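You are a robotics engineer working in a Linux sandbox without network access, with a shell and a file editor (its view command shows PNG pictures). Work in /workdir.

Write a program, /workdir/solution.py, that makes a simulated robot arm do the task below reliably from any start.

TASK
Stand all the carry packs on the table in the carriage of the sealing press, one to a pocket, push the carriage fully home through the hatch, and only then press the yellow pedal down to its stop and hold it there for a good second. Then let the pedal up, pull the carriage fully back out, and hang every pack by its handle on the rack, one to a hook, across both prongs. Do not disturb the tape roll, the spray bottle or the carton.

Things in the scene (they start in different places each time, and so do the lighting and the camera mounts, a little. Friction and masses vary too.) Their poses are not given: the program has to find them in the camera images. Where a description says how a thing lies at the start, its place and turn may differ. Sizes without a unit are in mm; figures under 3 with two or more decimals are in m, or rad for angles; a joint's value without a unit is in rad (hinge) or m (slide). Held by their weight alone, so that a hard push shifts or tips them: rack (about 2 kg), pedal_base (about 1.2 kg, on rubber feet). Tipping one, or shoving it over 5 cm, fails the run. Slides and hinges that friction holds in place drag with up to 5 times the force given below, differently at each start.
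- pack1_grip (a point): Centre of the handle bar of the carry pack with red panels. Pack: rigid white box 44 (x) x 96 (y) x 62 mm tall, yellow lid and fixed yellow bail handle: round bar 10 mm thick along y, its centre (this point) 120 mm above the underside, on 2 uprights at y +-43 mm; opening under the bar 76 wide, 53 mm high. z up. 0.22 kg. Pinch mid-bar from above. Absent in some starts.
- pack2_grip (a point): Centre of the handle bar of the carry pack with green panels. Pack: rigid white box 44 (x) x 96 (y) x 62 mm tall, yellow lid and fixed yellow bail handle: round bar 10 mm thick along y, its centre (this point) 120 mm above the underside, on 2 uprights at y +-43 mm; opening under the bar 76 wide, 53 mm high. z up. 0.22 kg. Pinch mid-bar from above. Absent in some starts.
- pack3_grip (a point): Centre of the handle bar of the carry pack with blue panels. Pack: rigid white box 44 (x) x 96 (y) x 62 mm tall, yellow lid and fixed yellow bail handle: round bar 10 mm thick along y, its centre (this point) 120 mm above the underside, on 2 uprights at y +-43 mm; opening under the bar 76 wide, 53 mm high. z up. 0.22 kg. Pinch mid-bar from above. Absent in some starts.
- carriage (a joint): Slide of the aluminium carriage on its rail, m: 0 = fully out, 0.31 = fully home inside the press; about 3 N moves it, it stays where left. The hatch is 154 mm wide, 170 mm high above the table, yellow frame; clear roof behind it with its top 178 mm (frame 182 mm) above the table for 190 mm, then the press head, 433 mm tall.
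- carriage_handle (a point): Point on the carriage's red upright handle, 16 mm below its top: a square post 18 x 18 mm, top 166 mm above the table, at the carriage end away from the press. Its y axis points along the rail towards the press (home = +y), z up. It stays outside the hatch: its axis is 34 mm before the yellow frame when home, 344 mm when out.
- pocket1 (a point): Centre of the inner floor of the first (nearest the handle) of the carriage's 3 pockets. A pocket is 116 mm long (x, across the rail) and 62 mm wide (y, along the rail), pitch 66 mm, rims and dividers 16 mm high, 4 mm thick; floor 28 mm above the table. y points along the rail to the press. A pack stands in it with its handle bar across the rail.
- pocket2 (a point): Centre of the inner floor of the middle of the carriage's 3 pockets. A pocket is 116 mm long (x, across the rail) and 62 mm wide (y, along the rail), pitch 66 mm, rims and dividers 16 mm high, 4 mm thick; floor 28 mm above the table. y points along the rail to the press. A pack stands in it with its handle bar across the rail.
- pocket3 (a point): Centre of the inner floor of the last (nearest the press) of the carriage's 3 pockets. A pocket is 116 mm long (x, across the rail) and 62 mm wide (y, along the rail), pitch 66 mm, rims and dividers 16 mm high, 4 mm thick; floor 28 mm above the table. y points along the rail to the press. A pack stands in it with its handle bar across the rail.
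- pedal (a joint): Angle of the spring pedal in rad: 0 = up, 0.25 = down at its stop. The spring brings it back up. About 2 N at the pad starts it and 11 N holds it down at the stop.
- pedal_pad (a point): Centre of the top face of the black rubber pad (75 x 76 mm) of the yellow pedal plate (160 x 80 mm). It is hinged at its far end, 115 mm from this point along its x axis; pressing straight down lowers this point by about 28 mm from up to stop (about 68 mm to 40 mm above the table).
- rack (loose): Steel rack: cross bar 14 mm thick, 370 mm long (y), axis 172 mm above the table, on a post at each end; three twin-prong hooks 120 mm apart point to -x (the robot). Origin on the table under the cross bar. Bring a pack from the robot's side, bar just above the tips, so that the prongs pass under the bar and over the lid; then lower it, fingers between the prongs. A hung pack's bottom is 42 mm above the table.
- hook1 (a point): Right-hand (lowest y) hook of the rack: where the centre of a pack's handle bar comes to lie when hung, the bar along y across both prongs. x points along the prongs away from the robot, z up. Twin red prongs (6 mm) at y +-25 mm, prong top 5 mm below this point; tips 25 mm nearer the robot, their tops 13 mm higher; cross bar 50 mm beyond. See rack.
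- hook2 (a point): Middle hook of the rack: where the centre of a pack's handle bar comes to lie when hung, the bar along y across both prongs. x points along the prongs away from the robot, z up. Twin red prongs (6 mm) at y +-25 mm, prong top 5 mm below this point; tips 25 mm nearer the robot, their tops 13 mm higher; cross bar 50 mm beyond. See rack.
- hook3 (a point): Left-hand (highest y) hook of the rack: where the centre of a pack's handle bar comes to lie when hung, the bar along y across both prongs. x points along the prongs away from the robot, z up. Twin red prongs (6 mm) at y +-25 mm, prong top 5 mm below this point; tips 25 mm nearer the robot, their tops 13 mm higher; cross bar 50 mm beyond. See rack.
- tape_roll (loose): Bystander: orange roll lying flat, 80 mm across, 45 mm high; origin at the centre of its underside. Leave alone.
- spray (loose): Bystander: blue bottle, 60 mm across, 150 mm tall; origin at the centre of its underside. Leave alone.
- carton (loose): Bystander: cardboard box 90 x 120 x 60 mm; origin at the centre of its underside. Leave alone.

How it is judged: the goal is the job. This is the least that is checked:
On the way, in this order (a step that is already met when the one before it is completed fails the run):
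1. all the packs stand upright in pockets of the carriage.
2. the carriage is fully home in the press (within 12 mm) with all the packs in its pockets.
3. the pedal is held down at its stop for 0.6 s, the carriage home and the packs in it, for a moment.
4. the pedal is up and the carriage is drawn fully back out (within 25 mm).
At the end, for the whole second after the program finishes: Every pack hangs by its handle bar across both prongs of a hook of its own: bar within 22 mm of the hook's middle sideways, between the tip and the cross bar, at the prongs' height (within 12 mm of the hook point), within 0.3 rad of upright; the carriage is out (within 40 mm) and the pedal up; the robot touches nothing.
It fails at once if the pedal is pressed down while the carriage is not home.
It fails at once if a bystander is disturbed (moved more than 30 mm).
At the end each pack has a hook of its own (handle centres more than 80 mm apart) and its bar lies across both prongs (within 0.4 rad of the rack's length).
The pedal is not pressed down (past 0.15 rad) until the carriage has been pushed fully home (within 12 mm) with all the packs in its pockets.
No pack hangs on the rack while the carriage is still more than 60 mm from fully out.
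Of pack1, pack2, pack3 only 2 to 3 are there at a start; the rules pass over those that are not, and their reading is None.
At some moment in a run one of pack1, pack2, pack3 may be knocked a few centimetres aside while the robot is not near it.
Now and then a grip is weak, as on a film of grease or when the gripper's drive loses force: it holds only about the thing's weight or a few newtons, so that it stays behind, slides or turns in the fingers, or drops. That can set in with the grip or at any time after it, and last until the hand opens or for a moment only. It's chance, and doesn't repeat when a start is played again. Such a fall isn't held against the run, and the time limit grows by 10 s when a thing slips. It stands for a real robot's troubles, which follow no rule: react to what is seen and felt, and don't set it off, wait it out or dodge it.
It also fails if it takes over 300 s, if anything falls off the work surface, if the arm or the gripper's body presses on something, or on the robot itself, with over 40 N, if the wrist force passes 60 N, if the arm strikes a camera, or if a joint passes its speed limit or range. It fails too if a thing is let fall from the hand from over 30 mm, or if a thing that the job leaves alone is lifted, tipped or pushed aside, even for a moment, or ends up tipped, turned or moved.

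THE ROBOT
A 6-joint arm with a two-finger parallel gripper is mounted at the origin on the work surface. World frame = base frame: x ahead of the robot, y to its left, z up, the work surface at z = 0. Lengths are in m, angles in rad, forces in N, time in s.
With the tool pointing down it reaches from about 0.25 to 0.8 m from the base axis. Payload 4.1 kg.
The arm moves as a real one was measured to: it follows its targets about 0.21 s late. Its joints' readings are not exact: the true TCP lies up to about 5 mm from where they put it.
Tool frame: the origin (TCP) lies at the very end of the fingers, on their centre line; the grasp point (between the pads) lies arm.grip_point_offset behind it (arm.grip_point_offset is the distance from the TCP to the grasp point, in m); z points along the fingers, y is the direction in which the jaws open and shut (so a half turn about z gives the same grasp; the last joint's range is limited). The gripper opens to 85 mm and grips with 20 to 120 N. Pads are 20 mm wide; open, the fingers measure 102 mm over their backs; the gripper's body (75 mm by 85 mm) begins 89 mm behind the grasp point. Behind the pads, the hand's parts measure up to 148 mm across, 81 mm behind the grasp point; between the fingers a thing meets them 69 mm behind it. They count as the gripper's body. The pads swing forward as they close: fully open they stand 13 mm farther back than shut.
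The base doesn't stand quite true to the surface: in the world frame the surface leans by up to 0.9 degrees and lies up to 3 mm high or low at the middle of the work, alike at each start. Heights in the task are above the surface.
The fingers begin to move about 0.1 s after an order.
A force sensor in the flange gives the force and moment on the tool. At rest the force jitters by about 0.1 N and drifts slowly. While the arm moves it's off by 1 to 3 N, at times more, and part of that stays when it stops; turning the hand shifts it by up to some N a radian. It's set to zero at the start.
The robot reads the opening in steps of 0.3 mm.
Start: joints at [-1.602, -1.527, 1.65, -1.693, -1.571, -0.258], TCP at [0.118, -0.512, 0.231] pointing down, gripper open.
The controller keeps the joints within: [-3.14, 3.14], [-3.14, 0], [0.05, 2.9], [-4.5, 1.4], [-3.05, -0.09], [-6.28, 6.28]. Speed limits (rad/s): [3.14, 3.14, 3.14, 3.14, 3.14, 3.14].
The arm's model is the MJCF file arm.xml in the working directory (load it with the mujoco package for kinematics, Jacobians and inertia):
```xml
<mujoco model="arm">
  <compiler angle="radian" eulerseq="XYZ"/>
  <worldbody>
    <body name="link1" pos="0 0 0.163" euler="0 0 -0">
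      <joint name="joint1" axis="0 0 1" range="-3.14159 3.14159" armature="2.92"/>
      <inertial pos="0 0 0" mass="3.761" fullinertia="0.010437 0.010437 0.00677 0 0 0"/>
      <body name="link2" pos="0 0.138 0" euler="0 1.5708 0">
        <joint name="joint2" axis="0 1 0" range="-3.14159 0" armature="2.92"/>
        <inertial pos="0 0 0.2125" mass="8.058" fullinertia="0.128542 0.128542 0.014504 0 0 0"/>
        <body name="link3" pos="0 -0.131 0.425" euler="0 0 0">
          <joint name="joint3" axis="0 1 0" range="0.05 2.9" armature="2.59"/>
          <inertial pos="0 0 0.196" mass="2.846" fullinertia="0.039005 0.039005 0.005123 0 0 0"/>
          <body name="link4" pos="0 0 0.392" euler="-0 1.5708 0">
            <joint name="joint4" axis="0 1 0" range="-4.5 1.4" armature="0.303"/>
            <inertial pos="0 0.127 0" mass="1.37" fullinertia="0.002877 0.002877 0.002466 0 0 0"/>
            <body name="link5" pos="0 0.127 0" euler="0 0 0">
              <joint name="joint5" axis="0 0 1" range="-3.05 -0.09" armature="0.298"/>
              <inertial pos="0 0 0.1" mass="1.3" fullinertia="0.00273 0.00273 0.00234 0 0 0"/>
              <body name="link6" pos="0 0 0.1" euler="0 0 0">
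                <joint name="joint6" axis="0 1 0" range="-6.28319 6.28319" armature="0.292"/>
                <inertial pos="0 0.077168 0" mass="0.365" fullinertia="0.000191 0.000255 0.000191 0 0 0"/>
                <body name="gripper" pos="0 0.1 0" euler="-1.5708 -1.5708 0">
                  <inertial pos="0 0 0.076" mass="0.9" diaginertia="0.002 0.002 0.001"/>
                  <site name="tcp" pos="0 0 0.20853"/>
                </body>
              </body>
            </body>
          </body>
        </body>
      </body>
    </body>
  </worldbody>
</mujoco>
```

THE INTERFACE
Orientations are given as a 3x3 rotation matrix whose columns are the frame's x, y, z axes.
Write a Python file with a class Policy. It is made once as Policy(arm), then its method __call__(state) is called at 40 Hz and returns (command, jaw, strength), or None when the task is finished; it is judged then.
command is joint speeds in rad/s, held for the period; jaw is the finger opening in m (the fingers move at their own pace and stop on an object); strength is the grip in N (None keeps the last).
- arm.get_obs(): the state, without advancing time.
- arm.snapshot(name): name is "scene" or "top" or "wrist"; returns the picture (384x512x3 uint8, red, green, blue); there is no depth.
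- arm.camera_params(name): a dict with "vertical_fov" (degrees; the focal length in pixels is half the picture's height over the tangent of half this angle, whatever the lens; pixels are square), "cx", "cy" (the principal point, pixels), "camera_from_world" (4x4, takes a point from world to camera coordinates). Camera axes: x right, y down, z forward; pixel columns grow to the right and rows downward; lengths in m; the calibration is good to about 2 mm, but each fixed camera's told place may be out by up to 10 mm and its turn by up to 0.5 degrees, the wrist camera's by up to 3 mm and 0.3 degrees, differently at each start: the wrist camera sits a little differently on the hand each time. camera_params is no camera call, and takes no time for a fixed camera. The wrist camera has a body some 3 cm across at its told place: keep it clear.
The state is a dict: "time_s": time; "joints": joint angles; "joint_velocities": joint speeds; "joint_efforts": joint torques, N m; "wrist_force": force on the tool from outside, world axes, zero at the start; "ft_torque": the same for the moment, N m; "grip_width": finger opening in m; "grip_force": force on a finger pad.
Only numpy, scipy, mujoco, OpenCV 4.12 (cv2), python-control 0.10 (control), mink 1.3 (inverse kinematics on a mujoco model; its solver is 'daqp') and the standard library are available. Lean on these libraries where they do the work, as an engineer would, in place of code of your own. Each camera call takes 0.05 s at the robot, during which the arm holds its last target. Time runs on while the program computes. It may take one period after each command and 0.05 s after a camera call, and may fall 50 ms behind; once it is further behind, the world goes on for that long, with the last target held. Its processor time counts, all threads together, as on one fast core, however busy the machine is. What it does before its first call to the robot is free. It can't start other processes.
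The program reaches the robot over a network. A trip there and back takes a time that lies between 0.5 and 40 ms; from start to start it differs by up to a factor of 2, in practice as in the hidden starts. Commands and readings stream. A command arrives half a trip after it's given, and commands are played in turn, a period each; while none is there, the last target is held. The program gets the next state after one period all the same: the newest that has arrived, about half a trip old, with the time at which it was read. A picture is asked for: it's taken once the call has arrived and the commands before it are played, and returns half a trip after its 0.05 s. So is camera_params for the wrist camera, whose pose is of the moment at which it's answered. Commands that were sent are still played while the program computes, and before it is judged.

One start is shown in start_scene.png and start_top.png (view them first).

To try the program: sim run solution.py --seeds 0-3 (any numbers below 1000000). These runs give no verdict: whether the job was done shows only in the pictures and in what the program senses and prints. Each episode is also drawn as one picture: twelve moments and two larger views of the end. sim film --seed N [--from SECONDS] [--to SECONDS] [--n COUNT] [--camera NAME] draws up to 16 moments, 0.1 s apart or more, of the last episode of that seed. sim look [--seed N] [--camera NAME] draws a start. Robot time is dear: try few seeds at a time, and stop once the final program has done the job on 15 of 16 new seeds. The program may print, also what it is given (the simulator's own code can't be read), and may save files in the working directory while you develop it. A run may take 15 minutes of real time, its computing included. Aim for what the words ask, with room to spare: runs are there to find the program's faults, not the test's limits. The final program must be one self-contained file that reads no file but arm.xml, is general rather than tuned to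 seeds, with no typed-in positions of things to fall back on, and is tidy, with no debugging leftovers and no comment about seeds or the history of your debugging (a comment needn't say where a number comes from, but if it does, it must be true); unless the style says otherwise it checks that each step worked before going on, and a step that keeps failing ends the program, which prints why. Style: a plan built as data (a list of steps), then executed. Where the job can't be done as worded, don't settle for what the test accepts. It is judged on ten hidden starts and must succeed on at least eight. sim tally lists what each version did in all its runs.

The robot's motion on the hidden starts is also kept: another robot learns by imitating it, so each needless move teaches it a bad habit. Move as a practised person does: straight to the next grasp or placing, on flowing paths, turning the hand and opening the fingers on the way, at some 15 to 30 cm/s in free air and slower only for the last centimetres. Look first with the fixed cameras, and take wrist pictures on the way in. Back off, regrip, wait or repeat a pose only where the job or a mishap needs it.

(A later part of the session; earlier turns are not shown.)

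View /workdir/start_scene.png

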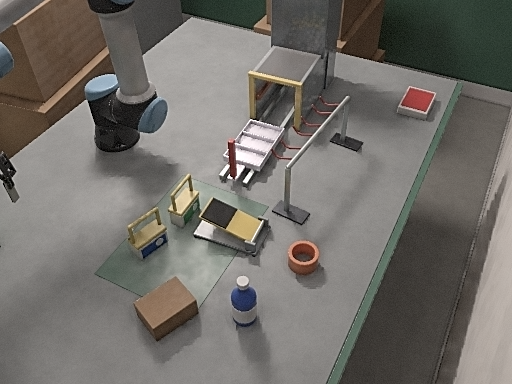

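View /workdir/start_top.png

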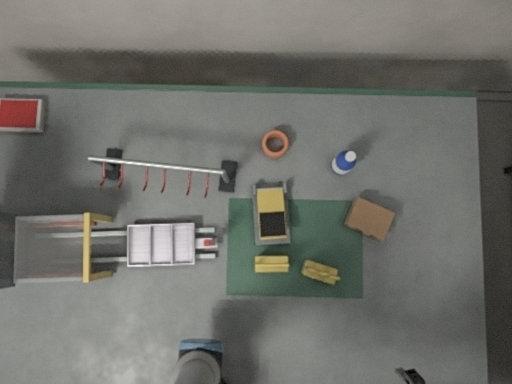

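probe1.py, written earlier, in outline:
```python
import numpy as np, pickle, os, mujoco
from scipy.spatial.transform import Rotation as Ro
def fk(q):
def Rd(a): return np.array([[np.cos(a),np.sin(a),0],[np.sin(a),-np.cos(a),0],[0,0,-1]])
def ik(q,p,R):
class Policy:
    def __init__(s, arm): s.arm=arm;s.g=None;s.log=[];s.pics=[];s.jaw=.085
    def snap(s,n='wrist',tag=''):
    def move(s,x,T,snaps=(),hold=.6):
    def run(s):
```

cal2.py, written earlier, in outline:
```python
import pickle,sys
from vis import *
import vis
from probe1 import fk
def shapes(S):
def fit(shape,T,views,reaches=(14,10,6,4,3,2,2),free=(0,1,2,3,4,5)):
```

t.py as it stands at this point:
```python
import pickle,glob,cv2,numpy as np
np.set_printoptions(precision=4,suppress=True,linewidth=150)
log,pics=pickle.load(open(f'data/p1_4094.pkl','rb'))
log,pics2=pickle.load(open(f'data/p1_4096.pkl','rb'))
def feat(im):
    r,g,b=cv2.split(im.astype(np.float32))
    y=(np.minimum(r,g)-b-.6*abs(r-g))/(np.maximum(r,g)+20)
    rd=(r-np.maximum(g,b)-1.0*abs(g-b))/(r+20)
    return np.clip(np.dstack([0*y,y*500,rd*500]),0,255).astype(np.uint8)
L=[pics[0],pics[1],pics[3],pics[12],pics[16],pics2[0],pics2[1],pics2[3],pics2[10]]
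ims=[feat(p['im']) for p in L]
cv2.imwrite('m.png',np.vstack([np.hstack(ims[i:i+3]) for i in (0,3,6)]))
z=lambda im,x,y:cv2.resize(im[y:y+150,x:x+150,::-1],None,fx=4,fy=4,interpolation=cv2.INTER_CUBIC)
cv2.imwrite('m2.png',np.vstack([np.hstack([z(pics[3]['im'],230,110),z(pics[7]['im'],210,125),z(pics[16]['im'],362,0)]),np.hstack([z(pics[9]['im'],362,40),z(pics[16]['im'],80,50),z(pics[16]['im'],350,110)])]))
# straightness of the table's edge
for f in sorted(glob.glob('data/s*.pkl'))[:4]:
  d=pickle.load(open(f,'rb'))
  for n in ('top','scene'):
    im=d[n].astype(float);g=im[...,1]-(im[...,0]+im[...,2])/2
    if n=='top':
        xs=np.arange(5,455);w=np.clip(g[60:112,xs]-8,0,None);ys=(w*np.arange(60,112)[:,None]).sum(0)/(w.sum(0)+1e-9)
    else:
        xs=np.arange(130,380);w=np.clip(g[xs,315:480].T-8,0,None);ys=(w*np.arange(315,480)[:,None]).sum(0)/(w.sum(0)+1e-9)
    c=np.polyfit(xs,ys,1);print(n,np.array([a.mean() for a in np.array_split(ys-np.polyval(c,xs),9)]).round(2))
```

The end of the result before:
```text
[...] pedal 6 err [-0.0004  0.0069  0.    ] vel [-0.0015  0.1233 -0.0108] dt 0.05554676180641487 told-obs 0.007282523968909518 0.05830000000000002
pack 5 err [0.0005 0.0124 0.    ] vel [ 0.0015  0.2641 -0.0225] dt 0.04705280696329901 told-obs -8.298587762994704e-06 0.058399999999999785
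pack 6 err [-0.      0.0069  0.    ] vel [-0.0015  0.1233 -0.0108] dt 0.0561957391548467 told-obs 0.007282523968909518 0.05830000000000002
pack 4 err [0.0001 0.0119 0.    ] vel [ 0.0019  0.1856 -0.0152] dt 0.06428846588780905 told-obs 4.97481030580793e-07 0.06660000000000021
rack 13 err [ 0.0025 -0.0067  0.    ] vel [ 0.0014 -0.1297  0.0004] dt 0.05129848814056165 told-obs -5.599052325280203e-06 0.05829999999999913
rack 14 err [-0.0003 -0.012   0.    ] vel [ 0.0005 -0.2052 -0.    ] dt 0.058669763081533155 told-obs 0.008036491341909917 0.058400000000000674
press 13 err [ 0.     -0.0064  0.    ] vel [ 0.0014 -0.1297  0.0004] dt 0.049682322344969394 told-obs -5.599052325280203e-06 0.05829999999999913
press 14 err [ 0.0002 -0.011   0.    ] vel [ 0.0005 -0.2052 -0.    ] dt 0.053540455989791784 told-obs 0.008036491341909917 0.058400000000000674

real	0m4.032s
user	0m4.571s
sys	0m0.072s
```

```bash
cd /workdir; cat > probe2.py <<'E'
from probe1 import *
E
sed -e '/def run/,$d' probe1.py > probe2.py; cat >> probe2.py <<'E'
    def run(s):
        s.q=s.st['joints'].copy();p,R=fk(s.q);s.x=np.r_[p,np.arctan2(R[1,0],R[0,0])];s.jaw=0
        h=np.pi/2
        for x,y in((.25,-.55),(.6,-.58),(.79,.1),(.25,.2)):
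            yield from s.move((x,y,.25,-h),2,hold=0)
            yield from s.move((x,y,.025,-h),1.2,hold=.5)
            f0=s.st['wrist_force'][2];tr=[]
            while s.st['wrist_force'][2]-f0<3 and s.x[2]>-.02:
                s.x[2]-=.008/40;q=ik(s.q,s.x[:3],Rd(s.x[3]));v=(q-s.q)*40;s.q=q;yield v
            print(x,y,'touch',fk(s.st['joints'])[0].round(4),s.x[2])
            for i in range(10):
                tr.append((round(fk(s.st['joints'])[0][2]*1e3,2),round(s.st['wrist_force'][2]-f0,1)));yield np.zeros(6)
            print(np.array(tr).T)
            yield from s.move((x,y,.25,-h),1.2,hold=0)
    def __call__(s, st):
        s.st=st
        if s.g is None:s.g=s.run()
        v=next(s.g,None)
        if v is None:return None
        return v,s.jaw,40
E
sim run probe2.py --seeds 1-2
```

```text
seed 1: stopped at 21.82 s: the force at the wrist passed 60 N (21.82 s)
  peaks (forces smoothed over 0.04 s; joint_speed as a share of its limit): {'wrist_N': 72.57, 'joint_speed': 0.68}
  printed:
    0.25 -0.55 touch [ 0.25   -0.55    0.0048] 0.003000000000000036
    [[ 4.79  4.75  4.73  4.69  4.66  4.64  4.63  4.62  4.61  4.6 ]
     [ 8.7  12.4  15.8  18.9  21.4  23.5  24.8  26.2  27.   27.7 ]]
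    0.6 -0.58 touch [ 0.5974 -0.5765  0.0309] -0.020199999999999954
    [[30.92 30.72 30.54 30.34 30.16 29.99 29.85 29.74 29.64 29.57]
     [-0.1   0.2  -0.1  -0.3  -0.5  -0.4  -0.1  -0.3   0.1  -0.  ]]
seed 2: stopped at 21.82 s: the force at the wrist passed 60 N (21.82 s)
  peaks (forces smoothed over 0.04 s; joint_speed as a share of its limit): {'wrist_N': 72.55, 'joint_speed': 0.68}
  printed:
    0.25 -0.55 touch [ 0.25   -0.55    0.0048] 0.003000000000000036
    [[ 4.79  4.76  4.72  4.69  4.66  4.64  4.64  4.62  4.61  4.6 ]
     [ 8.3  11.7  15.   18.3  20.7  22.5  24.2  25.7  26.3  27.2 ]]
    0.6 -0.58 touch [ 0.5974 -0.5765  0.0309] -0.020199999999999954
    [[30.92 30.72 30.54 30.34 30.17 30.   29.85 29.74 29.64 29.57]
     [-0.3  -0.2  -0.1  -0.2  -0.1  -0.   -0.2  -0.3  -0.4  -0.4 ]]
seed 1 drawn, picture: /workdir/pics/film_18_1.png
seed 2 drawn, picture: /workdir/pics/film_18_2.png
2 run
```

```bash
cd /workdir; sed -i 's/((.25,-.55),(.6,-.58),(.79,.1),(.25,.2))/((.5,-.58),(.28,-.25),(.54,.15),(.25,.25))/' probe2.py; sed -i 's/(x,y,.25,-h),2,/(x,y,.25,0),2,/; s/,-h)/,0)/g' probe2.py; sim run probe2.py --seeds 1 | grep -E "seed|touch"; cat > t.py <<'E'
import pickle,numpy as np
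from scipy.optimize import least_squares
from scipy import signal
log,pics=pickle.load(open(f'data/p1_4094.pkl','rb'))
t=np.array([l[0]['time_s'] for l in log]);q=np.array([l[0]['joints'] for l in log]);c=np.array([l[1] for l in log])
tt=np.arange(0,t[-1],.002)
tc=np.ravel(np.c_[t,t+.0249])
for j in range(6):
  cc=np.ravel(np.c_[np.r_[c[0,j],c[:-1,j]],c[:,j]])-c[0,j]
  def r(p):
    u=np.interp(tt-p[0],tc,cc);n,d,_=signal.cont2discrete(([1],[p[2],p[1],1]),.002,'bilinear')
    return np.interp(t,tt,signal.lfilter(n[0],d,u))+c[0,j]-q[:,j]
  s=least_squares(r,[.05,.15,.005],x_scale=[.01,.01,.001],diff_step=1e-3);print(j,s.x.round(4),s.fun.std())
E
python t.py
```

```text
seed 1: stopped at 14.95 s: the force at the wrist passed 60 N (14.95 s)
    0.5 -0.58 touch [ 0.5    -0.58    0.0021] 0.0004000000000000352
    0.28 -0.25 touch [ 0.28   -0.2501  0.004 ] 0.0022000000000000357
seed 1 drawn, picture: /workdir/pics/film_19_1.png
0 [0.0435 0.1684 0.0068] 0.00044865881839991175
1 [0.0471 0.1646 0.0063] 0.0002736960332027432
2 [0.0442 0.1676 0.0065] 0.0003009522598201559
3 [0.0416 0.1697 0.0067] 5.1095375371016664e-05
4 [0.05  0.15  0.005] 3.2776406006351185e-05
5 [0.0416 0.1698 0.0067] 0.00047809040894097714
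```

```bash
cd /workdir; sim film --seed 1 --from 13.5 --to 15 --n 6
```

View /workdir/pics/film_19_1.png

```text
picture: /workdir/pics/part_0_1.png
```

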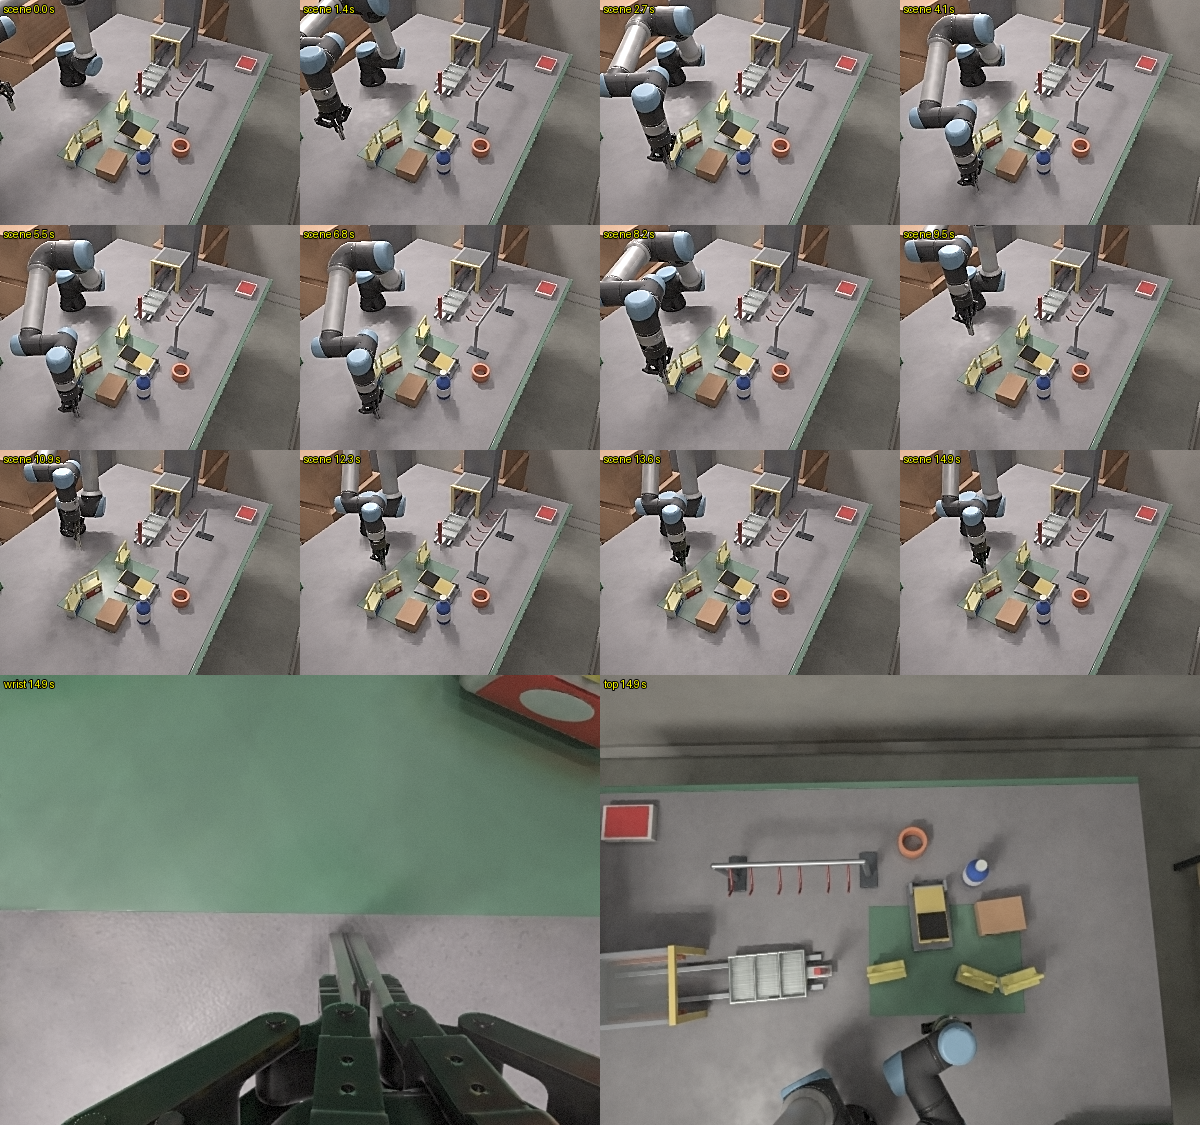

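```bash
cd /workdir; cat > cal4.py <<'E'
from cal2 import *
S.update(pickle.load(open('S.pkl','rb')))
S.update(bz=.12,by=.043,br=.005)
def pk(S):return [box('yellow',(-S['lx'],S['lx']),(-S['ly'],S['ly']),(S['lz0'],S['lz1'])),rod('yellow',(0,-S['by'],S['bz']),(0,S['by'],S['bz']),S['br'])]+[rod('yellow',(0,y,.062),(0,y,.12),S['br']) for y in(-.043,.043)]
items=[[fit(pk(S),T,[V[i]],free=(0,1,5))[0],i] for T,vs in[(pose((.4197,-.1052,0.003),.147),[7,9,15,16,5,6]),(pose((.3979,-.3431,0.003),-.38),[3,4])] for i in vs]
def cost(S,upd=False):
    R=[]
    for it in items:
        T,r=fit(pk(S),it[0],[V[it[1]]],reaches=(4,4,4),free=(0,1,5));R+=list(r)
        if upd:it[0]=T
    return np.mean(np.log1p((np.array(R)/.7)**2))
ks=['lx','ly','lz0','lz1','by','bz','br']
for st in(.001,.001,.001,.001,.0005,.0005,.0005):
    for k in ks:
        c=[cost({**S,k:S[k]+d*st}) for d in(-1,0,1)];S[k]+=(np.argmin(c)-1)*st;cost(S,True)
    print(cost(S),{k:round(float(S[k]),4) for k in ks})
for T,i in items:print(i,show(T))
E
python cal4.py
```

```text
0.47538824166176785 {'lx': 0.0235, 'ly': 0.0495, 'lz0': 0.0525, 'lz1': 0.063, 'by': 0.044, 'bz': 0.121, 'br': 0.006}
0.42109849322127585 {'lx': 0.0235, 'ly': 0.0495, 'lz0': 0.0535, 'lz1': 0.064, 'by': 0.043, 'bz': 0.121, 'br': 0.006}
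0.42065091773450214 {'lx': 0.0235, 'ly': 0.0495, 'lz0': 0.0535, 'lz1': 0.064, 'by': 0.043, 'bz': 0.121, 'br': 0.006}
0.4203461973215604 {'lx': 0.0235, 'ly': 0.0495, 'lz0': 0.0545, 'lz1': 0.065, 'by': 0.043, 'bz': 0.122, 'br': 0.006}
0.383846170862299 {'lx': 0.0235, 'ly': 0.049, 'lz0': 0.0545, 'lz1': 0.0655, 'by': 0.0425, 'bz': 0.122, 'br': 0.006}
0.3779005719992241 {'lx': 0.0235, 'ly': 0.049, 'lz0': 0.055, 'lz1': 0.0655, 'by': 0.0425, 'bz': 0.1225, 'br': 0.006}
0.37188377038602505 {'lx': 0.0235, 'ly': 0.049, 'lz0': 0.0555, 'lz1': 0.0655, 'by': 0.043, 'bz': 0.1225, 'br': 0.006}
7 [ 0.4212 -0.1064  0.003   0.      0.      0.1623]
9 [ 0.4173 -0.1041  0.003   0.      0.      0.1637]
15 [ 0.4212 -0.1033  0.003   0.      0.      0.1556]
16 [ 0.4172 -0.1029  0.003   0.      0.      0.1614]
5 [ 0.4215 -0.0937  0.003   0.      0.      0.1633]
6 [ 0.4211 -0.0997  0.003   0.      0.      0.1616]
3 [ 0.3968 -0.3419  0.003   0.      0.     -0.3784]
4 [ 0.3969 -0.3302  0.003   0.      0.     -0.379 ]
```

```bash
cd /workdir; cat > part1.py <<'E'
"""Load the carry packs into the sealing press, seal them, and hang them on the rack.

The fixed cameras find everything first; wrist pictures taken on the way in refine each target.
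make_plan() turns what is known of the scene into a list of steps, which Policy executes and
checks one by one. After a mishap the scene is looked at again and the rest is planned anew.
"""
import itertools
from collections import Counter, deque, namedtuple

import cv2
import mujoco
import numpy as np
from scipy.interpolate import CubicHermiteSpline
from scipy.ndimage import gaussian_filter1d
from scipy.spatial.transform import Rotation

PERIOD = 0.025
UP = np.array([0.0, 0.0, 1.0])


class Mishap(Exception):
    """A step did not work; the message says why."""


# ---------------------------------------------------------------- geometry

def pose(position=(0, 0, 0), rotvec=(0, 0, 0)):
    T = np.eye(4)
    T[:3, :3] = Rotation.from_rotvec(rotvec).as_matrix()
    T[:3, 3] = position
    return T


def apply(T, points):
    return np.asarray(points, float) @ T[:3, :3].T + T[:3, 3]


def inverse(T):
    return np.linalg.inv(T)


def twisted(T, twist):
    """T shifted by twist[:3] and turned about its own origin by twist[3:], in world axes."""
    moved = pose(T[:3, 3] + twist[:3], twist[3:])
    moved[:3, :3] = moved[:3, :3] @ T[:3, :3]
    return moved


def twist_between(A, B):
    return np.r_[B[:3, 3] - A[:3, 3], Rotation.from_matrix(B[:3, :3] @ A[:3, :3].T).as_rotvec()]


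def lean(T):
    return np.arccos(np.clip(T[2, 2], -1, 1))


# The surface's lean and height in the robot's frame, which are the same at each start,
# measured by touching it with the fingertips.
TABLE = pose((0, 0, 0.0068), (-0.0016, 0.011, 0))


def on_table(x, y, yaw):
    return TABLE @ pose((x, y, 0), (0, 0, yaw))


def height(point):
    return apply(inverse(TABLE), point)[..., 2]


# ---------------------------------------------------------------- the things, in their own frames

Part = namedtuple("Part", "colour points radius")


def box(colour, xs, ys, zs):
    return Part(colour, np.array(list(itertools.product(xs, ys, zs)), float), 0.0)


def rod(colour, a, b, radius):
    return Part(colour, np.array([a, b], float), radius)


def both(half):
    return -half, half


BAR = np.array([0, 0, 0.120])
PACK = [box("yellow", both(0.023), both(0.049), (0.053, 0.0625)),
        rod("yellow", (0, -0.043, 0.120), (0, 0.043, 0.120), 0.005),
        *(rod("yellow", (0, y, 0.062), (0, y, 0.120), 0.005) for y in both(0.043)),
        box(None, both(0.022), both(0.048), (0, 0.053))]

# The press has its origin under the carriage's handle when the carriage is out; +y leads home.
STROKE = 0.310
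POST_GRIP = np.array([0, 0, 0.138])
POCKETS = [pose((0, y, 0.028), (0, 0, np.pi / 2)) for y in (0.090, 0.156, 0.222)]
POST = [box("red", both(0.009), both(0.009), (0.028, 0.166))]
CARRIAGE = POST + [box("bright", both(0.062), (0.055, 0.257), (0.040, 0.044))]
FRAME = [box("yellow", both(0.095), (0.344, 0.359), (0.170, 0.182)),
         box("yellow", (-0.095, -0.078), (0.344, 0.359), (0, 0.182)),
         box("yellow", (0.078, 0.095), (0.344, 0.359), (0, 0.182))]

# The rack has its origin on the table under the middle hook's point.
HOOKS = [pose((0, y, 0.042)) for y in (-0.120, 0, 0.120)]
RACK = [rod("red", (-0.0145, hook[1, 3] + y, 0.154), (x, hook[1, 3] + y, z), 0.003)
        for hook in HOOKS for y in both(0.025) for x, z in ((0.040, 0.154), (-0.025, 0.167))]

# The pedal has its origin on the table under the centre of the raised pad.
PAD_UP, PAD_DOWN = np.array([0, 0, 0.068]), np.array([-0.006, 0, 0.040])
PEDAL = [part._replace(points=apply(pose(PAD_UP, (0, 0.26, 0)), part.points))
         for part in (box("dark", both(0.0375), both(0.038), (-0.002, 0)),
                      box("yellow", (0.040, 0.112), both(0.040), (-0.008, -0.003)))]

CARTON = [box("brown", both(0.045), both(0.060), (0, 0.060))]
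SPRAY = [rod("blue", (0, 0, 0.090), (0, 0, 0.100), 0.026)]

# Boxes to keep clear of: x, y and z ranges.
SOLIDS = {
    "pack": [(both(0.023), both(0.049), (0, 0.063)), (both(0.005), both(0.048), (0, 0.125))],
    "carriage": [(both(0.009), both(0.009), (0, 0.166)), (both(0.062), (-0.02, 0.257), (0, 0.044))],
    "press": [(both(0.095), (0.344, 0.56), (0, 0.182)), (both(0.12), (0.54, 0.80), (0, 0.433))],
    "rack": [((0.043, 0.057), both(0.192), (0.165, 0.179)),
             *(((-0.028, 0.05), y + np.array(both(0.028)), (0.151, 0.171)) for y in (-0.12, 0, 0.12)),
             *(((0.040, 0.060), y + np.array(both(0.010)), (0, 0.179)) for y in both(0.185))],
    "pedal": [((-0.05, 0.14), both(0.055), (0, 0.080))],
    "carton": [(both(0.050), both(0.065), (0, 0.062))],
    "spray": [(both(0.045), both(0.045), (0, 0.160))],
}

# How far (m, rad) a fit may move a pose in x, y, z and about them.
FIXED = np.full(6, 1e-6)
STANDING = np.array([0.05, 0.05, 1e-6, 1e-6, 1e-6, 0.3])
LOOSE = np.array([0.02, 0.02, 0.02, 0.2, 0.2, 0.2])
FIXED_CAMERA = np.array([0.006] * 3 + [0.005] * 3)


class Body:
    def __init__(self, shape, T, freedom=STANDING):
        self.shape, self.pose, self.prior, self.freedom = shape, T, T, freedom


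# ---------------------------------------------------------------- vision

RING = np.array([(np.cos(a), np.sin(a), 0) for a in np.arange(12) * np.pi / 6])

# The levels between which a colour measure goes from "not that colour" to "that colour".
LEVELS = {"yellow": (0.06, 0.17), "red": (0.03, 0.13), "brown": (0.08, 0.16),
          "blue": (0.15, 0.35), "dark": (-2.30, -2.20)}


def fill(mask, pixels, value=1):
    cv2.fillConvexPoly(mask, np.round(pixels * 8).astype(np.int32), value, shift=3)


class View:
    """A picture with its camera, against which shapes are matched by their coloured outlines."""

    def __init__(self, image, params, camera, freedom=FIXED):
        self.focal = image.shape[0] / 2 / np.tan(np.radians(params["vertical_fov"]) / 2)
        self.centre = np.array([params["cx"], params["cy"]]) - 0.5
        self.pose, self.prior, self.freedom = camera, camera, freedom
        self.blind = np.zeros(image.shape[:2], np.uint8)
        sample = image[::8, ::8].reshape(-1, 3).astype(np.float32) + 1
        grey = sample[np.ptp(sample, axis=1) < 0.2 * sample.max(axis=1)]
        tint = np.median(grey / grey.mean(axis=1, keepdims=True), axis=0) if len(grey) > 100 else np.ones(3)
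        self.rgb = [c.astype(np.float32) / np.float32(t) for c, t in zip(cv2.split(image), tint)]
        self.measures = {}

    def measure(self, colour):
        if colour not in self.measures:
            r, g, b = self.rgb
            self.measures[colour] = {
                "yellow": lambda: (np.minimum(r, g) - b - 0.5 * abs(r - g)) / (np.maximum(r, g) + 40),
                "red": lambda: (r - np.maximum(g, b) - 0.7 * abs(g - b)) / (r + 40),
                "brown": lambda: (2 * np.minimum(r - g, g - b) - 2 * np.maximum(r - 1.6 * g, 0)
                                  - np.maximum(2 * g - r - b, 0)) / (r + 40),
                "blue": lambda: (b - np.maximum(r, g)) / (b + 40),
                "bright": lambda: 0.5 * np.log(g + 30),
                "dark": lambda: -0.5 * np.log(np.maximum(r, g) + 30)}[colour]()
        return self.measures[colour]

    def likeness(self, colour):
        low, high = LEVELS[colour]
        return np.clip((self.measure(colour) - low) / (high - low), 0, 1)

    def local(self, points):
        return (points - self.pose[:3, 3]) @ self.pose[:3, :3]

    def project(self, points):
        c = self.local(points)
        return c[..., :2] / np.maximum(c[..., 2:], 0.02) * self.focal + self.centre

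    def unproject(self, pixel, z):
        ray = self.pose[:3, :3] @ np.r_[(pixel - self.centre) / self.focal, 1]
        return self.pose[:3, 3] + ray * (z - self.pose[2, 3]) / ray[2]

    def hull(self, part, T):
        """The corners of a part's outline, in the world and in the picture."""
        points = apply(T, part.points)
        if part.radius:
            points = (points[:, None] + part.radius * RING @ self.pose[:3, :3].T).reshape(-1, 3)
        pixels = self.project(points)
        order = cv2.convexHull(pixels.astype(np.float32), returnPoints=False)[:, 0]
        return points[order], pixels[order]

    def covered_by(self, bodies):
        mask = self.blind.copy()
        for body in bodies:
            for part in body.shape:
                if part.colour != "bright":
                    fill(mask, self.hull(part, body.pose)[1])
        return mask

    def outline(self, body, hidden):
        """For each colour, points along the body's visible outline: world, pixel, outward normal."""
        hulls = [(part.colour, *self.hull(part, body.pose)) for part in body.shape if part.colour]
        covers = {colour: hidden.copy() for colour, _, _ in hulls}
        for colour, _, pixels in hulls:
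            fill(covers[colour], pixels)
        samples = {colour: [] for colour in covers}
        for colour, points, pixels in hulls:
            sides = np.roll(pixels, -1, 0) - pixels
            lengths = np.hypot(*sides.T)
            ends = np.cumsum(lengths)
            along = np.arange(1.5, ends[-1], max(3, ends[-1] / 200))
            k = np.searchsorted(ends, along)
            rest = ((ends[k] - along) / lengths[k])[:, None]
            world = points[k] * rest + np.roll(points, -1, 0)[k] * (1 - rest)
            at, normal = self.project(world), sides[k, ::-1] * (1, -1) / lengths[k, None]
            inside = np.all((at > 4) & (at < np.array(hidden.shape[::-1]) - 5), axis=1)
            rows = np.c_[world, at, normal][inside]
            i, j = np.round(rows[:, 3:5] + 2 * rows[:, 5:]).astype(int).T
            samples[colour].append(rows[covers[colour][j, i] == 0])
        return {colour: np.vstack(rows) for colour, rows in samples.items()}

    def edges(self, body, hidden, reach):
        """Outline points, their normals, the distance (pixels) to the edge seen there, and its weight."""
        found = [np.zeros((0, 7))]
        steps = np.arange(-reach - 1.5, reach + 1.6, 0.5)
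        offsets = steps[2:-2]
        for colour, rows in self.outline(body, hidden).items():
            if not len(rows):
                continue
            grid = (rows[:, None, 3:5] + steps[:, None] * rows[:, None, 5:]).astype(np.float32)
            profile = cv2.remap(self.measure(colour), grid, None, cv2.INTER_LINEAR,
                                borderMode=cv2.BORDER_REPLICATE)
            fall = profile[:, :-4] - profile[:, 4:]
            k = 1 + np.argmax((fall * (1 - 0.5 * (offsets / (reach + 1)) ** 2))[:, 1:-1], axis=1)
            a, b, c = (fall[np.arange(len(k)), k + d] for d in (-1, 0, 1))
            offset = offsets[k] + np.clip(0.25 * (c - a) / np.maximum(2 * b - a - c, 1e-6), -0.5, 0.5)
            bleed = 0.5 if colour in ("yellow", "red") else 0.0
            found.append(np.c_[rows[:, :3], rows[:, 5:], offset - bleed, np.clip(b / 0.1 - 0.25, 0, 1)])
        found = np.vstack(found)
        return found[:, :3], found[:, 3:5], found[:, 5], found[:, 6]

    def agreement(self, body, others=()):
        """The share of the body's visible outline that lies on an edge; 0 if too little is visible."""
        _, _, offset, weight = self.edges(body, self.covered_by(others), 5)
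        return np.sum((abs(offset) < 2.0) & (weight > 0.1)) / max(len(offset), 25)

    def search(self, shape, guess, turns, radius, others=(), cell=1):
        """Slide the shape, turned about the vertical, over the picture within radius (m) of the guess.

        Returns the best score (1 is a perfect match) and its pose.
        """
        parts = [part for part in shape if part.colour in LEVELS]
        hidden = self.covered_by(others) > 0
        maps = {colour: cv2.resize(np.where(hidden, np.float32(0.4), self.likeness(colour)), None,
                                   fx=1 / cell, fy=1 / cell, interpolation=cv2.INTER_AREA)
                for colour in {part.colour for part in parts}}
        middle = np.vstack([part.points for part in parts]).mean(axis=0)
        scale = self.focal / max(self.local(apply(guess, middle))[2], 0.1)
        reach = int(radius * scale / cell) + 1
        distance = np.hypot(*np.mgrid[-reach:reach + 1, -reach:reach + 1]) / reach
        size = np.array(hidden.shape[::-1])
        best = -np.inf, guess
        for turn in turns:
            T = twisted(guess, np.r_[0, 0, 0, turn * TABLE[:3, 2]])
            hulls = [(np.clip(self.hull(part, T)[1], -150, size + 150) + 0.5) / cell - 0.5 for part in parts]
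            low = np.floor(np.vstack(hulls).min(axis=0)).astype(int) - 4
            span = np.ceil(np.vstack(hulls).max(axis=0)).astype(int) + 5 - low
            score = 0
            for colour, likeness in maps.items():
                inner = np.zeros(span[::-1], np.uint8)
                for part, pixels in zip(parts, hulls):
                    if part.colour == colour:
                        fill(inner, pixels - low)
                rim = cv2.dilate(inner, np.ones((7, 7), np.uint8)) - inner
                kernel = (inner / max(inner.sum(), 1) - rim / max(rim.sum(), 1)).astype(np.float32)
                window = cv2.warpAffine(likeness, np.c_[np.eye(2), reach - low],
                                        tuple(int(n) for n in span + 2 * reach),
                                        flags=cv2.INTER_NEAREST, borderValue=0.4)
                score = score + cv2.matchTemplate(window, kernel, cv2.TM_CCORR) / len(maps)
            _, top, _, at = cv2.minMaxLoc(score - 0.04 * distance)
            if top > best[0]:
                centre = apply(T, middle)
                seen = self.unproject(self.project(centre) + (np.array(at) - reach) * cell, centre[2])
                shift = seen - centre
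                shift[2] -= height(seen) - height(centre)
                best = top, twisted(T, np.r_[shift, 0, 0, 0])
        return best


def adjust(bodies, views, others=(), reaches=(6, 4, 3, 2, 2)):
    """Fit the poses of bodies and cameras, each within its freedom, to the edges in the pictures."""
    items = [*bodies, *views]
    stiffness = np.concatenate([item.freedom for item in items]) ** -2.0
    hidden = {(i, j): view.covered_by([b for b in (*bodies, *others) if b is not body])
              for i, body in enumerate(bodies) for j, view in enumerate(views, len(bodies))}
    for reach in reaches:
        H = np.diag(stiffness)
        g = stiffness * np.concatenate([twist_between(item.pose, item.prior) for item in items])
        for (i, j), mask in hidden.items():
            body, view = items[i], items[j]
            points, normals, offset, weight = view.edges(body, mask, reach)
            c = view.local(points)
            gain = np.c_[normals, -np.sum(normals * c[:, :2], axis=1) / c[:, 2]] * view.focal / c[:, 2:]
            gain = gain @ view.pose[:3, :3].T
            J = np.c_[gain, np.cross(points - body.pose[:3, 3], gain),
                      -gain, -np.cross(points - view.pose[:3, 3], gain)]
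            weight = 0.25 * weight / (1 + (2.5 * offset / reach) ** 2)
            k = np.r_[6 * i:6 * i + 6, 6 * j:6 * j + 6]
            H[np.ix_(k, k)] += J.T @ (J * weight[:, None])
            g[k] += J.T @ (weight * offset)
        for item, twist in zip(items, np.linalg.solve(H, g).reshape(-1, 6)):
            item.pose = twisted(item.pose, twist)


def locate(view, shape, guess, others=(), radius=0.02, turns=(0,), freedom=STANDING):
    """Find a shape near a guessed pose in a wrist picture. Returns the pose and its agreement."""
    body = Body(shape, view.search(shape, guess, turns, radius, others, cell=2)[1], freedom)
    adjust([body], [view], others, reaches=(10, 6, 4, 3, 2))
    return body.pose, view.agreement(body, others)


def detect(top, shape, turns, others):
    """Find a shape anywhere on the table in the top picture. Returns the score and the body."""
    below = top.unproject(top.centre, 0)
    _, T = top.search(shape, on_table(*below[:2], 0), turns, 0.65, others, cell=2)
    for step in (0.06, 0.02):
        score, T = top.search(shape, T, step * np.arange(-2, 3), 0.03, others)
    return score, Body(shape, T)


class Scene:
    """What is known of the things on the table."""

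    def __init__(self, top, side):
        self.fixed_views = top, side
        found = []
        for name, shape, turns in (("press", CARRIAGE + FRAME, np.arange(-0.48, 0.5, 0.06)),
                                   ("pedal", PEDAL, np.arange(-0.9, 1, 0.15)),
                                   ("rack", RACK, np.arange(-0.48, 0.5, 0.06))):
            score, body = detect(top, shape, turns, found)
            if score < 0.2:
                raise Mishap(f"the {name} was not found")
            found.append(body)
        self.press, self.pedal, self.rack = found
        self.packs = []
        plate = Body([box(None, (-0.05, 0.12), both(0.045), (0.04, 0.075))], self.pedal.pose)
        while len(self.packs) < 3:
            score, body = detect(top, PACK, np.arange(-8, 8) * np.pi / 16, [plate, *found, *self.packs])
            if score < 0.5:
                break
            self.packs.append(body)
        if len(self.packs) < 2:
            raise Mishap("fewer than two packs were found")
        self.bystanders = {"carton": detect(top, CARTON, np.arange(12) * np.pi / 12, found)[1],
                           "spray": detect(top, SPRAY, [0], found)[1]}
        self.reconcile(top, side, found + self.packs)
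        self.slide = 0.0
        self.sealed = False
        self.inspected = False

    @staticmethod
    def reconcile(top, side, bodies):
        """Correct the two fixed cameras until they agree on where the bodies are."""
        whole = [part._replace(points=apply(body.pose, part.points)) for body in bodies
                 for part in body.shape if part.colour in ("yellow", "red")]
        shift = side.search(whole, np.eye(4), [0], 0.04)[1][:3, 3]
        side.pose = twisted(side.pose, np.r_[-shift, 0, 0, 0])
        adjust(bodies, [top, side], reaches=(4, 3, 3, 2, 2, 2))

    def carriage(self):
        return Body(CARRIAGE, self.press.pose @ pose((0, self.slide, 0)))

    def seat(self, kind, index):
        """The pose of a pack that stands in a pocket or hangs on a hook."""
        return self.carriage().pose @ POCKETS[index] if kind == "pocket" else self.rack.pose @ HOOKS[index]

    def seated(self, pack, kind):
        """The index of the pocket or hook that a pack sits in properly, or None."""
        limits = {"pocket": (0.014, 0.014, 0.007), "hook": (0.025, 0.014, 0.009)}[kind]
        for index in range(3):
            relative = inverse(self.seat(kind, index)) @ pack.pose
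            if (np.all(abs(apply(relative, BAR) - BAR) < limits) and abs(relative[0, 1]) < 0.25
                    and lean(relative) < (0.1 if kind == "pocket" else 0.25)):
                return index
        return None

    def others(self, *excepted):
        """The bodies that may hide, or be mistaken for, those excepted."""
        return [body for body in (*self.packs, self.pedal) if body not in excepted]

    def solids(self, *excepted):
        things = [("carriage", self.carriage()), ("press", self.press), ("rack", self.rack),
                  ("pedal", self.pedal), *self.bystanders.items(), *(("pack", p) for p in self.packs)]
        return [(inverse(body.pose), np.mean(ranges, axis=1), np.ptp(ranges, axis=1) / 2)
                for name, body in things if body not in excepted for ranges in SOLIDS[name]]
E
cat > dbg.py <<'E'
import cv2,numpy as np
def show(T):
    from scipy.spatial.transform import Rotation
    return np.r_[T[:3,3],Rotation.from_matrix(T[:3,:3]).as_rotvec()].round(4)
def draw(view,bodies,z=2):
    im=np.clip(np.dstack(view.rgb[::-1]),0,255).astype(np.uint8)
    im[view.blind>0]//=2
    im=cv2.resize(im,None,fx=z,fy=z,interpolation=cv2.INTER_CUBIC)
    for b in bodies:
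        for c,r in view.outline(b,view.blind).items():
            for p in np.round((r[:,3:5]+.5)*z-.5).astype(int): im[p[1]:p[1]+2,p[0]:p[0]+2]=(255,0,255) if c!='red' else (255,255,0)
    return im
def grid(ims,n):
    ims=list(ims)+[ims[0]*0]*(-len(ims)%n)
    return np.vstack([np.hstack(ims[i:i+n]) for i in range(0,len(ims),n)])
E
cat > t.py <<'E'
import pickle,glob,time
import part1 as P
from part1 import *
from dbg import *
cv2.setNumThreads(1)
np.set_printoptions(precision=3,suppress=True,linewidth=170)
od=P.detect
def det(*a):
    r=od(*a);sc.append(round(r[0],2));return r
P.detect=det
A=[];B=[]
for f in sorted(glob.glob('data/s*.pkl')):
    d=pickle.load(open(f,'rb'));sc=[];t=time.process_time()
    v=[View(d[n],d[n+'_p'],inverse(d[n+'_p']['camera_from_world']),FIXED_CAMERA) for n in('top','scene')]
    s=Scene(*v);t=time.process_time()-t
    bs=[s.press,s.pedal,s.rack,*s.packs]
    print(f[5:9],round(t,2),sc,np.array([[w.agreement(b,[o for o in bs if o is not b]) for b in bs] for w in v]).ravel().round(2))
    print('    ',show(s.press.pose)[[0,1,5]],show(s.rack.pose)[[0,1,5]],show(s.pedal.pose)[[0,1,5]],'gap',min(apply(inverse(s.press.pose)@s.rack.pose,[(0,y,0) for y in(-.12,.12)])[:,0]).round(3),[show(p.pose)[[0,1,5]] for p in s.packs])
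    A.append(draw(v[0],bs+list(s.bystanders.values()))[200:650,:850]);B.append(draw(v[1],bs+list(s.bystanders.values()))[60:700,200:800])
cv2.imwrite('m.png',grid(A[:8],2));cv2.imwrite('m2.png',grid(B[5:],3))
E
python t.py
```

View /workdir/m2.png

```text
s0_1 0.29 [0.53, 0.78, 0.64, 0.86, 0.79, 0.82, 0.91, 0.42] [0.84 0.92 0.95 0.84 0.79 0.95 0.75 0.94 0.83 0.84 0.97 0.89]
     [0.419 0.06  0.066] [0.635 0.139 0.014] [ 0.532 -0.223  0.08 ] gap 0.215 [array([ 0.417, -0.099,  0.199]), array([ 0.392, -0.335, -0.376]), array([ 0.385, -0.446,  0.326])]
s10_ 0.29 [0.36, 0.74, 0.54, 0.84, 0.78, 0.74, 0.88, 0.38] [0.54 0.95 0.93 0.92 0.94 0.92 0.58 0.94 0.76 0.92 0.96 1.  ]
     [ 0.439 -0.039 -0.052] [ 0.631  0.177 -0.012] [ 0.603 -0.161  0.304] gap 0.175 [array([ 0.451, -0.136, -0.106]), array([ 0.447, -0.268, -0.293]), array([ 0.447, -0.383, -0.336])]
s11_ 0.3 [0.46, 0.79, 0.72, 0.83, 0.74, 0.78, 0.9, 0.34] [0.69 1.   0.96 0.87 1.   0.92 0.6  0.91 0.79 0.92 0.98 0.96]
     [ 0.438 -0.002 -0.046] [0.659 0.119 0.084] [ 0.554 -0.19   0.036] gap 0.2 [array([ 0.441, -0.129,  0.032]), array([ 0.502, -0.326,  0.265]), array([ 0.52 , -0.433, -0.182])]
s12_ 0.28 [0.54, 0.75, 0.67, 0.86, 0.68, 0.73, 0.88, 0.49] [0.81 0.95 0.93 0.95 0.86 0.84 0.77 0.96 0.79 0.88 0.91 0.81]
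     [ 0.444 -0.086 -0.079] [0.644 0.147 0.102] [ 0.575 -0.225  0.227] gap 0.159 [array([ 0.4  , -0.444, -0.331]), array([ 0.45 , -0.185,  0.184]), array([ 0.438, -0.294, -0.064])]
s13_ 0.28 [0.24, 0.76, 0.51, 0.86, 0.83, 0.84, 0.9, 0.32] [0.15 0.97 0.92 0.94 1.   0.92 0.09 0.75 0.88 0.94 0.81 0.94]
     [ 0.796 -0.256  0.15 ] [0.633 0.16  0.096] [ 0.574 -0.259 -0.114] gap -0.105 [array([ 0.404, -0.247, -0.21 ]), array([ 0.469, -0.118,  0.127]), array([ 0.474, -0.422,  0.187])]
s1_1 0.28 [0.4, 0.79, 0.64, 0.8, 0.73, 0.75, 0.91, 0.45] [0.1  0.95 0.9  0.87 0.79 0.78 0.32 0.89 0.76 0.98 0.97 0.77]
     [ 0.429 -0.054  0.44 ] [0.63  0.184 0.009] [ 0.581 -0.167  0.313] gap 0.233 [array([ 0.464, -0.183,  0.287]), array([ 0.454, -0.421, -0.558]), array([ 0.485, -0.31 , -0.117])]
s2_1 0.28 [0.59, 0.77, 0.63, 0.84, 0.87, 0.83, 0.87, 0.48] [0.92 0.97 0.98 0.92 0.85 0.9  0.76 0.93 0.79 0.98 0.78 0.89]
     [ 0.428  0.016 -0.044] [ 0.646  0.155 -0.069] [ 0.568 -0.171  0.12 ] gap 0.208 [array([ 0.436, -0.304, -0.324]), array([ 0.411, -0.126,  0.237]), array([ 0.484, -0.437,  0.175])]
s3_1 0.28 [0.51, 0.72, 0.63, 0.75, 0.78, 0.81, 0.85, 0.29] [0.88 0.95 0.99 0.74 0.78 0.82 0.73 0.84 0.78 0.93 0.97 0.99]
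     [0.476 0.001 0.024] [0.6   0.133 0.066] [ 0.574 -0.192  0.234] gap 0.122 [array([ 0.44, -0.12, -0.17]), array([ 0.444, -0.235,  0.482]), array([ 0.416, -0.441, -0.398])]
Traceback (most recent call last):
  File "/workdir/t.py", line 15, in <module>
    s=Scene(*v);t=time.process_time()-t
  File "/workdir/part1.py", line 356, in __init__
    raise Mishap(f"the {name} was not found")
part1.Mishap: the press was not found
```

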